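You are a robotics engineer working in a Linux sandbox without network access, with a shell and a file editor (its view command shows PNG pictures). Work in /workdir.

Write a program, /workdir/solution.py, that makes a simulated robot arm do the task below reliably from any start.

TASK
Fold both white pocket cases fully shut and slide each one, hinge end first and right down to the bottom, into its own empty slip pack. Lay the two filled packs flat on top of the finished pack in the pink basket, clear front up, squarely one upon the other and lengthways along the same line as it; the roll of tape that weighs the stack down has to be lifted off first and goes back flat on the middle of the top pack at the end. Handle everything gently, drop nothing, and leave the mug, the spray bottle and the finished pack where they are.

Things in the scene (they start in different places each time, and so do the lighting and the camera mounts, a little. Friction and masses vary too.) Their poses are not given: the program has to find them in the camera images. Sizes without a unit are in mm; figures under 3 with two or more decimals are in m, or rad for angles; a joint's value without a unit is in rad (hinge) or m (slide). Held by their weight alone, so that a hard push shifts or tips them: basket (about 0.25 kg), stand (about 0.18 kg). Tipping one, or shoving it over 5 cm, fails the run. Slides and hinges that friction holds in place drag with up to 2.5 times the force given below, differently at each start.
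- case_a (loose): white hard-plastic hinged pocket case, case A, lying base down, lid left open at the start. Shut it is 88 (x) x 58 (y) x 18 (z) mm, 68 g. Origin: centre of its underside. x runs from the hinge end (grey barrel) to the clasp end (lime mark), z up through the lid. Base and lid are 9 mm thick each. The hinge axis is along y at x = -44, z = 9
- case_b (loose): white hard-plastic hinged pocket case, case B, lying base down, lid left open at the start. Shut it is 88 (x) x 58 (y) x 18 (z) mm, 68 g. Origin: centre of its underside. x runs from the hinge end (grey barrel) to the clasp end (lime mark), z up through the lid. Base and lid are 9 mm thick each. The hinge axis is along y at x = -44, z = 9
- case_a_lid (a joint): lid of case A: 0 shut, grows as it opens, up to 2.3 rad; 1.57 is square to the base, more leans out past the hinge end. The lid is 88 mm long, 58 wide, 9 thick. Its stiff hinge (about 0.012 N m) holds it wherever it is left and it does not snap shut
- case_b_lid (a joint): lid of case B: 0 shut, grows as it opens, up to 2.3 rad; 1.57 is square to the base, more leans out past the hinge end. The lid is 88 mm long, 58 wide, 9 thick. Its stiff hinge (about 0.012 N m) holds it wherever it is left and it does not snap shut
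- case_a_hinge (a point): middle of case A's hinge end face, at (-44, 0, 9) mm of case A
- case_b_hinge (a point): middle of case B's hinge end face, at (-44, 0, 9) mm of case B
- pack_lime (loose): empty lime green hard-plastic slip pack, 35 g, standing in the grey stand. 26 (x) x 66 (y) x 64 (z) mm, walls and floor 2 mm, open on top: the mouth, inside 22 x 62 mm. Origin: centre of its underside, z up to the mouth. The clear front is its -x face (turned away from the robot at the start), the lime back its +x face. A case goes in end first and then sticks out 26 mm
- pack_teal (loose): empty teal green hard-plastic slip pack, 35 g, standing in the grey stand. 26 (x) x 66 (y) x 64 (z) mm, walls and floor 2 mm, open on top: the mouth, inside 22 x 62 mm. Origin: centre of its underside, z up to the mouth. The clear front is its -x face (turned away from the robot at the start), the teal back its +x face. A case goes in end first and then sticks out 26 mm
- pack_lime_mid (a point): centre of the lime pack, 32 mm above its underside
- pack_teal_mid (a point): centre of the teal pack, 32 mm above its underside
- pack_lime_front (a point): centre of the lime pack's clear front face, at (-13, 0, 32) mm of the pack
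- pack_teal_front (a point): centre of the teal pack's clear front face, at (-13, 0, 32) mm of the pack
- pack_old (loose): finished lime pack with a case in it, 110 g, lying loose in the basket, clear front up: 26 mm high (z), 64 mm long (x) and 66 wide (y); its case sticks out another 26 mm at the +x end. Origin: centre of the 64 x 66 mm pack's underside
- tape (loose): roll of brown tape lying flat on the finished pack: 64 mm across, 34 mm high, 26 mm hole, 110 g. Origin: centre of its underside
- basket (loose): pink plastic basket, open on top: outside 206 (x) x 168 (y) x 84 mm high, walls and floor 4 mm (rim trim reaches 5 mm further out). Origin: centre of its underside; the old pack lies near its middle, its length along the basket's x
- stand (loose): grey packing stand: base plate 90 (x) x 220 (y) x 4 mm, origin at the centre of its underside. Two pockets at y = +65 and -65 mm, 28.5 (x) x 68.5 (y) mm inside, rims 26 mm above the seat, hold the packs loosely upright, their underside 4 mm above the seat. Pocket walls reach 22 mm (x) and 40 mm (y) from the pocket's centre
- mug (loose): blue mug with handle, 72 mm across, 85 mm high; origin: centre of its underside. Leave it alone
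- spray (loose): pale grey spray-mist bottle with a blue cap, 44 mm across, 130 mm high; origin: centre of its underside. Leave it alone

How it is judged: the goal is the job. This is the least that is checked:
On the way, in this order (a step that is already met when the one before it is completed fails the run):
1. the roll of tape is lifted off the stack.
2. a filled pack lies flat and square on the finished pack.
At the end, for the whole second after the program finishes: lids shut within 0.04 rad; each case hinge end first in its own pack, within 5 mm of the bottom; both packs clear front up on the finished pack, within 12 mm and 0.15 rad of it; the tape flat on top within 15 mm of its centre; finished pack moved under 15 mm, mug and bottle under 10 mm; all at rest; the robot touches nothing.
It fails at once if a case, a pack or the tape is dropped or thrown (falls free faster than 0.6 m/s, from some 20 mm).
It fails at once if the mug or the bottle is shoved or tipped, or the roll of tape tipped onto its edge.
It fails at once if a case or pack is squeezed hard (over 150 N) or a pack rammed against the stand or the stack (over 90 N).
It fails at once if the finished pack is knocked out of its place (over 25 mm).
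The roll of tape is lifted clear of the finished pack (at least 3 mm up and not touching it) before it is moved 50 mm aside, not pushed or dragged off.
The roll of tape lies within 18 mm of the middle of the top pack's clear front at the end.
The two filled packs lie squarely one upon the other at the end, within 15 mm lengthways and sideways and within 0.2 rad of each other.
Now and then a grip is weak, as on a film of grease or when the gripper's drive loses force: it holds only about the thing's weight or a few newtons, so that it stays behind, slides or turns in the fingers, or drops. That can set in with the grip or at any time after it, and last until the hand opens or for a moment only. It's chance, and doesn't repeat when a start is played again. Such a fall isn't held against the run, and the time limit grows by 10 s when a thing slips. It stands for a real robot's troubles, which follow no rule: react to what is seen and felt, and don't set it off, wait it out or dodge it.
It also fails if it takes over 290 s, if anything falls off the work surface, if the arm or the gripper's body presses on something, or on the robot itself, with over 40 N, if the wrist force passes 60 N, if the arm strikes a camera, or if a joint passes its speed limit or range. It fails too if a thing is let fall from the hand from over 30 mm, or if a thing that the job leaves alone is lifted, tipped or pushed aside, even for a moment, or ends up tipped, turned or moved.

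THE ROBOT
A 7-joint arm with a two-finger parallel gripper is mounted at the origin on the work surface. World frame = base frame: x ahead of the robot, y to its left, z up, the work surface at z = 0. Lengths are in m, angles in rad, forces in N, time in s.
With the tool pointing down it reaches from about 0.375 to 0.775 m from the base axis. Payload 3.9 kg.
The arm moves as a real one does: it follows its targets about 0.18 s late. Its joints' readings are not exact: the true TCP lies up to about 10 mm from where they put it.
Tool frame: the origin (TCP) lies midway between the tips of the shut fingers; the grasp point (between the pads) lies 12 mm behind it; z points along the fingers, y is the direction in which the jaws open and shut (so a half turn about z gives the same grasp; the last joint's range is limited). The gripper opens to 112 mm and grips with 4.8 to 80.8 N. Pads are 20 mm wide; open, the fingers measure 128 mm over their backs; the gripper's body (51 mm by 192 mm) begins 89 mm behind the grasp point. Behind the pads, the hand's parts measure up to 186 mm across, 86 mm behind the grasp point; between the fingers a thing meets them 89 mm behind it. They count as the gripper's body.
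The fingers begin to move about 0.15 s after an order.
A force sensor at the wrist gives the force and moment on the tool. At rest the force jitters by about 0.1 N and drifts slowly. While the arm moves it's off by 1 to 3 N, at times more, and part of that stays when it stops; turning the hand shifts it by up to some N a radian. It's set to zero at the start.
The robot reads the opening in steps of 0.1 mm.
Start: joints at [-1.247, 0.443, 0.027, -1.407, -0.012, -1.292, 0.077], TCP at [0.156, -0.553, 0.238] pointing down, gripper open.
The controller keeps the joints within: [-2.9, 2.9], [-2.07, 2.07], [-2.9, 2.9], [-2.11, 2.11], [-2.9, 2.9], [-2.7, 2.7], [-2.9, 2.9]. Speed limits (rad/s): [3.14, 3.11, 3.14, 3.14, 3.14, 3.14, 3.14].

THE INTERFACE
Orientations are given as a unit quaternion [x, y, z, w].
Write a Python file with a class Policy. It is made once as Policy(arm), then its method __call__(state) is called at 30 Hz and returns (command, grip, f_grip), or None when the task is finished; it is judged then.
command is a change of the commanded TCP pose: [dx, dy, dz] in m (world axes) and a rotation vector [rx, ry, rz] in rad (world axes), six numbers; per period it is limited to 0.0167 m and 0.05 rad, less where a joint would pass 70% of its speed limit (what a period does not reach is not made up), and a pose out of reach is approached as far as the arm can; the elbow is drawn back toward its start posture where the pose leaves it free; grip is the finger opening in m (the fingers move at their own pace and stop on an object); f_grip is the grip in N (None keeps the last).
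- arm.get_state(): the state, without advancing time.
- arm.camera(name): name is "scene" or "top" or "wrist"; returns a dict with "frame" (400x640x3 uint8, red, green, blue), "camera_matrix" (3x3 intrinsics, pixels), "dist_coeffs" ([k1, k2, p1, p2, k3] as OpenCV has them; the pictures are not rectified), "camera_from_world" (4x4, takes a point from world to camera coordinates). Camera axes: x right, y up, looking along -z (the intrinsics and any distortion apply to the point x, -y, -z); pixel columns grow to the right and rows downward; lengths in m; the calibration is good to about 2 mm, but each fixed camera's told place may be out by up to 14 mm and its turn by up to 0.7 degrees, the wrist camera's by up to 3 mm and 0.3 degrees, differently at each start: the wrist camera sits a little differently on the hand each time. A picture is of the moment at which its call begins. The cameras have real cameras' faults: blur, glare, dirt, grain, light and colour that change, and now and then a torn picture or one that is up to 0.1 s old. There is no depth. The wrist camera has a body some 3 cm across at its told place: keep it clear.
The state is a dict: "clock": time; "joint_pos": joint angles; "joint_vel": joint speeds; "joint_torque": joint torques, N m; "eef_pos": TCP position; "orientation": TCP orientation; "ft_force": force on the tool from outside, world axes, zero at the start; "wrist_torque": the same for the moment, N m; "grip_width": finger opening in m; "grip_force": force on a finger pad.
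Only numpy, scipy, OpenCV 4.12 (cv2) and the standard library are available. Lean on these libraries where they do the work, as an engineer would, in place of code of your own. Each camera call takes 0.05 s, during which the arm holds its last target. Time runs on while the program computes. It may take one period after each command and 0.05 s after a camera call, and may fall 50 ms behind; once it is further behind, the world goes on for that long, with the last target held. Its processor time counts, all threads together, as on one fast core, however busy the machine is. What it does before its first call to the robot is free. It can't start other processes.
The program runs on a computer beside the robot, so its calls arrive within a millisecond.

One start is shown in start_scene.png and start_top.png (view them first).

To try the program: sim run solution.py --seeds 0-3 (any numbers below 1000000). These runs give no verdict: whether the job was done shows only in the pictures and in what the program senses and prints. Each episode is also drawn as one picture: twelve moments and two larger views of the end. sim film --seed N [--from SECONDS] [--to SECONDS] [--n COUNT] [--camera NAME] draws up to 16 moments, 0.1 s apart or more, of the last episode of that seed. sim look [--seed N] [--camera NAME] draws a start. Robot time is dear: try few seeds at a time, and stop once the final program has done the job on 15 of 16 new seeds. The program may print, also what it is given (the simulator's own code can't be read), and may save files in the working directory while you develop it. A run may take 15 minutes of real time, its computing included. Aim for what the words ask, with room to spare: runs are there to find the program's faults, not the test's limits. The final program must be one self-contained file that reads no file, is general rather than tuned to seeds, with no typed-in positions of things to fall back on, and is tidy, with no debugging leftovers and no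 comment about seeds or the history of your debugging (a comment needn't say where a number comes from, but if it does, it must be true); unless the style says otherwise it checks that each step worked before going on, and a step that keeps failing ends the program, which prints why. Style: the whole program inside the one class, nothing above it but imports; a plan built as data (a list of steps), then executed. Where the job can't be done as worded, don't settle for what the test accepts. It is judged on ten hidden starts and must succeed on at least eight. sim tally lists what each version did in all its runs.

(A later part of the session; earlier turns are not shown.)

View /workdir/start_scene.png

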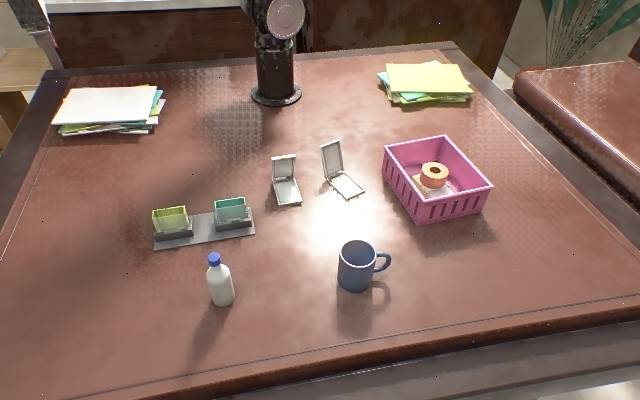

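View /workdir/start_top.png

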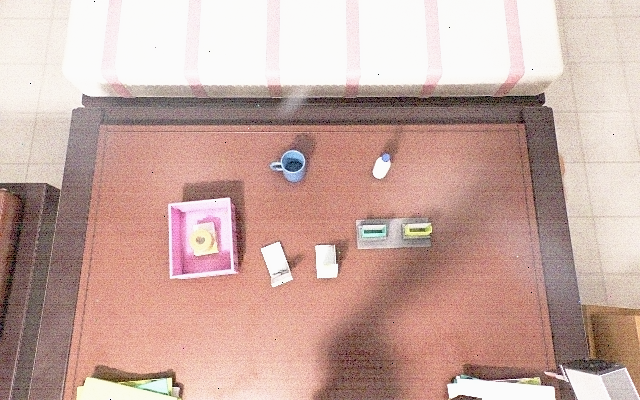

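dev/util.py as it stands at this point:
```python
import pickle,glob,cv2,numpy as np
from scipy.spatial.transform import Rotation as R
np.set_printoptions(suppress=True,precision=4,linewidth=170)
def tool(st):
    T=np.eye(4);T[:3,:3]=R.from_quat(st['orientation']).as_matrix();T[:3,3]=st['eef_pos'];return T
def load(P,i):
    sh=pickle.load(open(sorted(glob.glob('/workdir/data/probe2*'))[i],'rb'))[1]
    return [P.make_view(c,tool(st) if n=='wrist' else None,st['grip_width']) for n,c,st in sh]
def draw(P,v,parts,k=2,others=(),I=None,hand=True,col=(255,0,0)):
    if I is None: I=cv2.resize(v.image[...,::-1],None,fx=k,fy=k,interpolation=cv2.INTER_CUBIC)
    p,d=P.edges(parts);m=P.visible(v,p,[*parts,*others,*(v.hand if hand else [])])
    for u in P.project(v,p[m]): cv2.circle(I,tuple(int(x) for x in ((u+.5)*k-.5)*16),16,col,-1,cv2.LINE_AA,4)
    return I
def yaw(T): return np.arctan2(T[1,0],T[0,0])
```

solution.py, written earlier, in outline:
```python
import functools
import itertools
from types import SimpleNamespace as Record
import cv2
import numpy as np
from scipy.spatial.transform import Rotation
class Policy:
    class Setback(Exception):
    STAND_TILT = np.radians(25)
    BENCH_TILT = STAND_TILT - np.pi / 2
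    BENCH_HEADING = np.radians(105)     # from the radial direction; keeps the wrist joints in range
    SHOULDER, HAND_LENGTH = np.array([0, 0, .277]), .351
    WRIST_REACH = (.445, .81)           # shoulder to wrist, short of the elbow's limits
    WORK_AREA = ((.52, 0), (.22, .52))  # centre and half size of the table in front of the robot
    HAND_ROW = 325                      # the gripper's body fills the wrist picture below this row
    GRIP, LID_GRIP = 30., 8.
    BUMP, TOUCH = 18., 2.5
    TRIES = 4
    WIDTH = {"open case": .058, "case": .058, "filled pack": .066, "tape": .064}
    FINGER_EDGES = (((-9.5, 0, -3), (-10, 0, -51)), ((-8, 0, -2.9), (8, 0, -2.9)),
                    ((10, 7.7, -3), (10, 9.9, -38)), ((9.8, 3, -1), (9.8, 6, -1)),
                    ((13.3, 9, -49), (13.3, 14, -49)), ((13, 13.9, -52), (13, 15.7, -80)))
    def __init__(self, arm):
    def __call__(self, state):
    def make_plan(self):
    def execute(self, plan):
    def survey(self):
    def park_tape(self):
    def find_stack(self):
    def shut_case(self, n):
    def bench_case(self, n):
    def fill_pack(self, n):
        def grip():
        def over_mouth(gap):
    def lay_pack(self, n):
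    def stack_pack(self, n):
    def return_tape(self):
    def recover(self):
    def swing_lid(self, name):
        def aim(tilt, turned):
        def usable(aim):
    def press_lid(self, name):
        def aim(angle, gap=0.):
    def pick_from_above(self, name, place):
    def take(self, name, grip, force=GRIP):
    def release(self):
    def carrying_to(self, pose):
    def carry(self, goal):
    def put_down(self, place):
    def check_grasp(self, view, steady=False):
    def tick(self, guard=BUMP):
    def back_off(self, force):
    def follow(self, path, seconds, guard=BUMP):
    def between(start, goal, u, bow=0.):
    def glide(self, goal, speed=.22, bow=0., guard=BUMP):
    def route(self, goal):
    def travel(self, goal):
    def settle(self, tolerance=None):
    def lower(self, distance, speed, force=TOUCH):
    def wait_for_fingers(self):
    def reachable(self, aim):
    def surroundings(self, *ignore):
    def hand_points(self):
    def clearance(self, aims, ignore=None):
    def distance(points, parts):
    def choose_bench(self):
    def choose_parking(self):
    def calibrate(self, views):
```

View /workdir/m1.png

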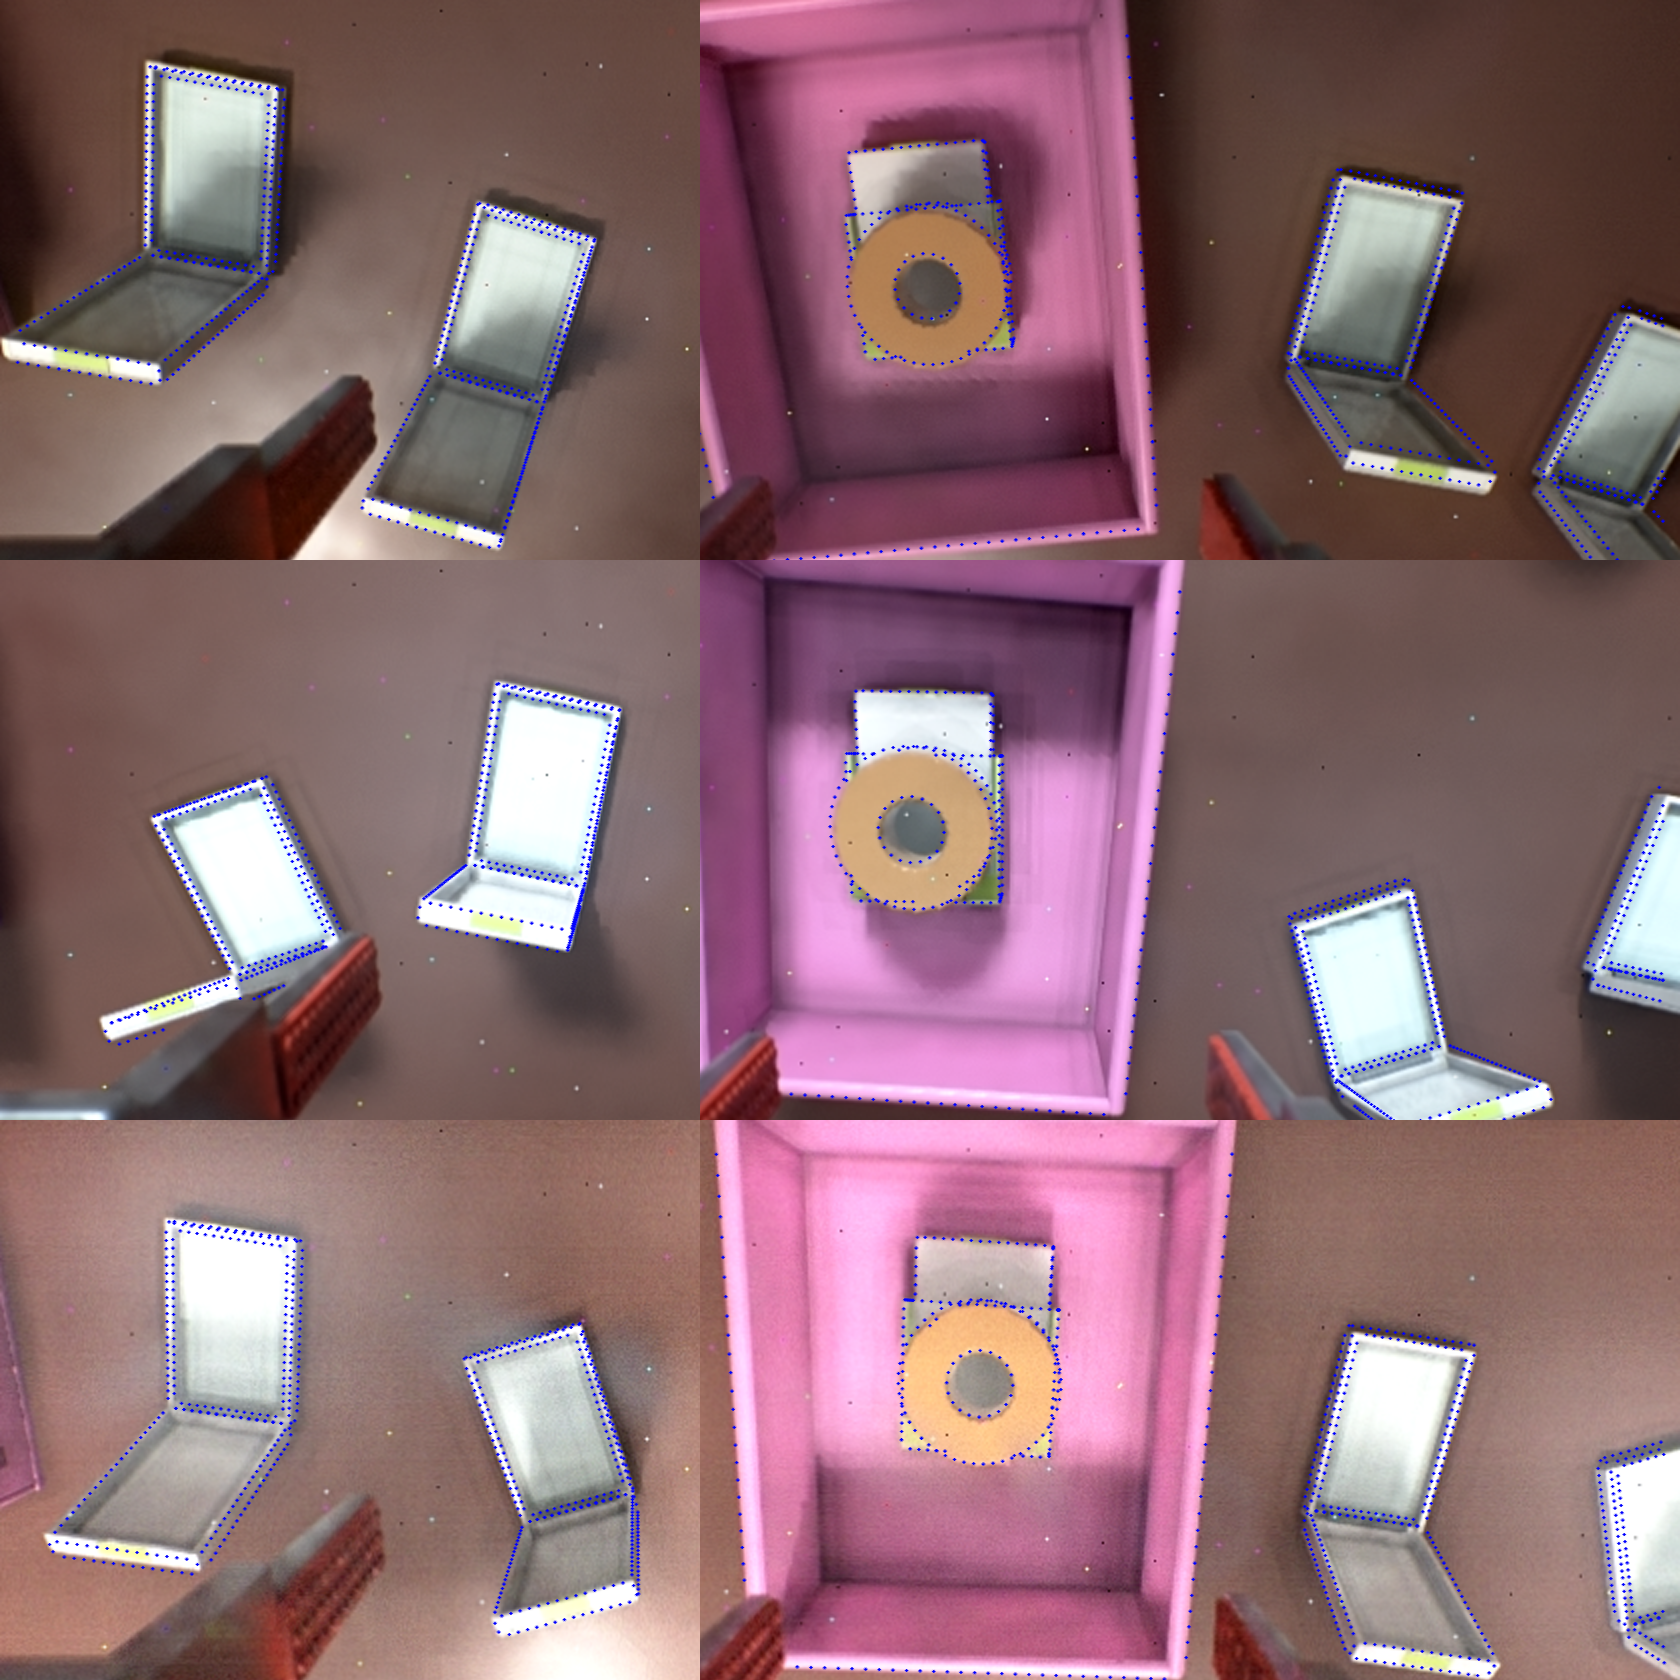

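```bash
cd /workdir; cat > dev/run.py <<'EOF'
import sys, pickle, time, copy, traceback, numpy as np
sys.path.insert(0,'/workdir')
import solution
class Policy(solution.Policy):
    def __init__(s,arm):
        np.set_printoptions(suppress=True,precision=4,linewidth=170)
        s.log=[]; s.views=[]; s.pending=None
        super().__init__(arm)
    def look(s,camera='wrist'):
        v=super().look(camera)
        s.pending=dict(t=s.state['clock'],camera=camera,view={k:x for k,x in vars(v).items() if k!='tensor'},before=copy.deepcopy(s.things),held0=copy.deepcopy(s.held))
        s.views.append(s.pending)
        return v
    def __call__(s,st):
        try: r=super().__call__(st)
        except Exception: traceback.print_exc(file=sys.stdout); r=None
        if s.pending: s.pending.update(things=copy.deepcopy(s.things),held=copy.deepcopy(s.held)); s.pending=None
        s.log.append((dict(st),s.target.copy(),s.opening,s.held.name if s.held else None))
        if r is None or st['clock']>288 and not getattr(s,'saved',0):
            s.saved=1
            q=np.abs([l[0]['joint_pos'] for l in s.log]).max(0); print('max |q|',q.round(2))
            f='/workdir/data/run_%d.pkl'%(time.time_ns()//10**6%10**9); pickle.dump((s.log,s.views),open(f,'wb')); print(f)
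        return r
EOF
cat > dev/show.py <<'EOF'
import sys; sys.path.insert(0,'dev'); sys.path.insert(0,'.')
from solution import *; from util import *
log,views=pickle.load(open(sys.argv[1],'rb'));t0,t1=map(float,sys.argv[2:4])
P=Policy(Record(get_state=lambda:log[0][0]));ims=[]
for r in views:
    if t0<=r['t']<=t1 and r['camera']=='wrist':
        v=Record(**r['view']);P.things=r.get('things',r['before']);P.held=r.get('held');parts=P.surroundings()
        if P.held: th=P.things[P.held.name];parts+=P.parts(th.kind,v.tool@P.held.grasp,th.play)
        I=(draw(P,v,parts,2) if parts else cv2.resize(v.image[...,::-1],None,fx=2,fy=2))[:700,280:920].copy();cv2.putText(I,'%.1f'%r['t'],(5,25),0,.8,(0,255,255),2);ims.append(I)
ims=ims[:9]
while len(ims)%3:ims.append(ims[0]*0)
cv2.imwrite('m1.png',np.vstack([np.hstack(ims[k:k+3]) for k in range(0,len(ims),3)]))
EOF
time sim run dev/run.py --seeds 1
```

```text
seed 1: ran (55.15 s, 1.98 s of it while the program computed)
  peaks (forces smoothed over 0.04 s; joint_speed as a share of its limit): {'wrist_N': 27.03, 'joint_speed': 0.55}
  printed:
       8.9 s  done: survey the table
    refit tape [-1.1 -1.2 -0.3] 0.0 0.0 0.71
    grasp tape [-0.5 -0.  -0.1] [0.    0.007 0.   ] 0.66
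    grasp tape [-0.6  0.2  0.3] [-0.     0.006 -0.   ] 0.73
    put tape True 0.0034849450565665914
    refit tape [-0.9  0.1 -1.9] 0.0 0.0 0.86
      22.6 s  done: lift the tape off
    refit finished pack [ 0.2 -0.9 -0.6] 0.004 -0.0018 0.83
      25.0 s  done: find the finished pack
    refit case A [ 2.1 -0.8  3.7] 0.004 1.8461 0.9
    refit case A [ 0.4  1.  -0.5] -0.008 0.764 0.9
    lid height 0.016871774247223397 0.004107137456206236 0.006489883222616078
    refit case A [-1.4 -0.4  0.1] -0.002 0.0 0.78
      42.0 s  done: shut case 1
    grasp case A [-0.3  0.4 -0.1] [-0.     0.008  0.   ] 0.88
    grasp case A [ 0.4  0.1 -0.6] [-0.    -0.001 -0.   ] 0.78
    put case A True 0.0015872489374441764
      53.9 s  could not put case 1 on the bench: the hand met 23 N
      53.9 s  could not shut case 1: no recovery
      53.9 s  could not shut case 1: no recovery
      53.9 s  could not shut case 1: no recovery
      53.9 s  could not shut case 1: no recovery
    Giving up: 'shut case 1' failed 4 times.
    max |q| [1.25 1.33 0.37 2.   0.33 2.4  1.32]
    /workdir/data/run_222543782.pkl
seed 1 drawn, picture: /workdir/pics/film_14_1.png
1 run

real	0m29.123s
user	0m0.018s
sys	0m0.004s
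```

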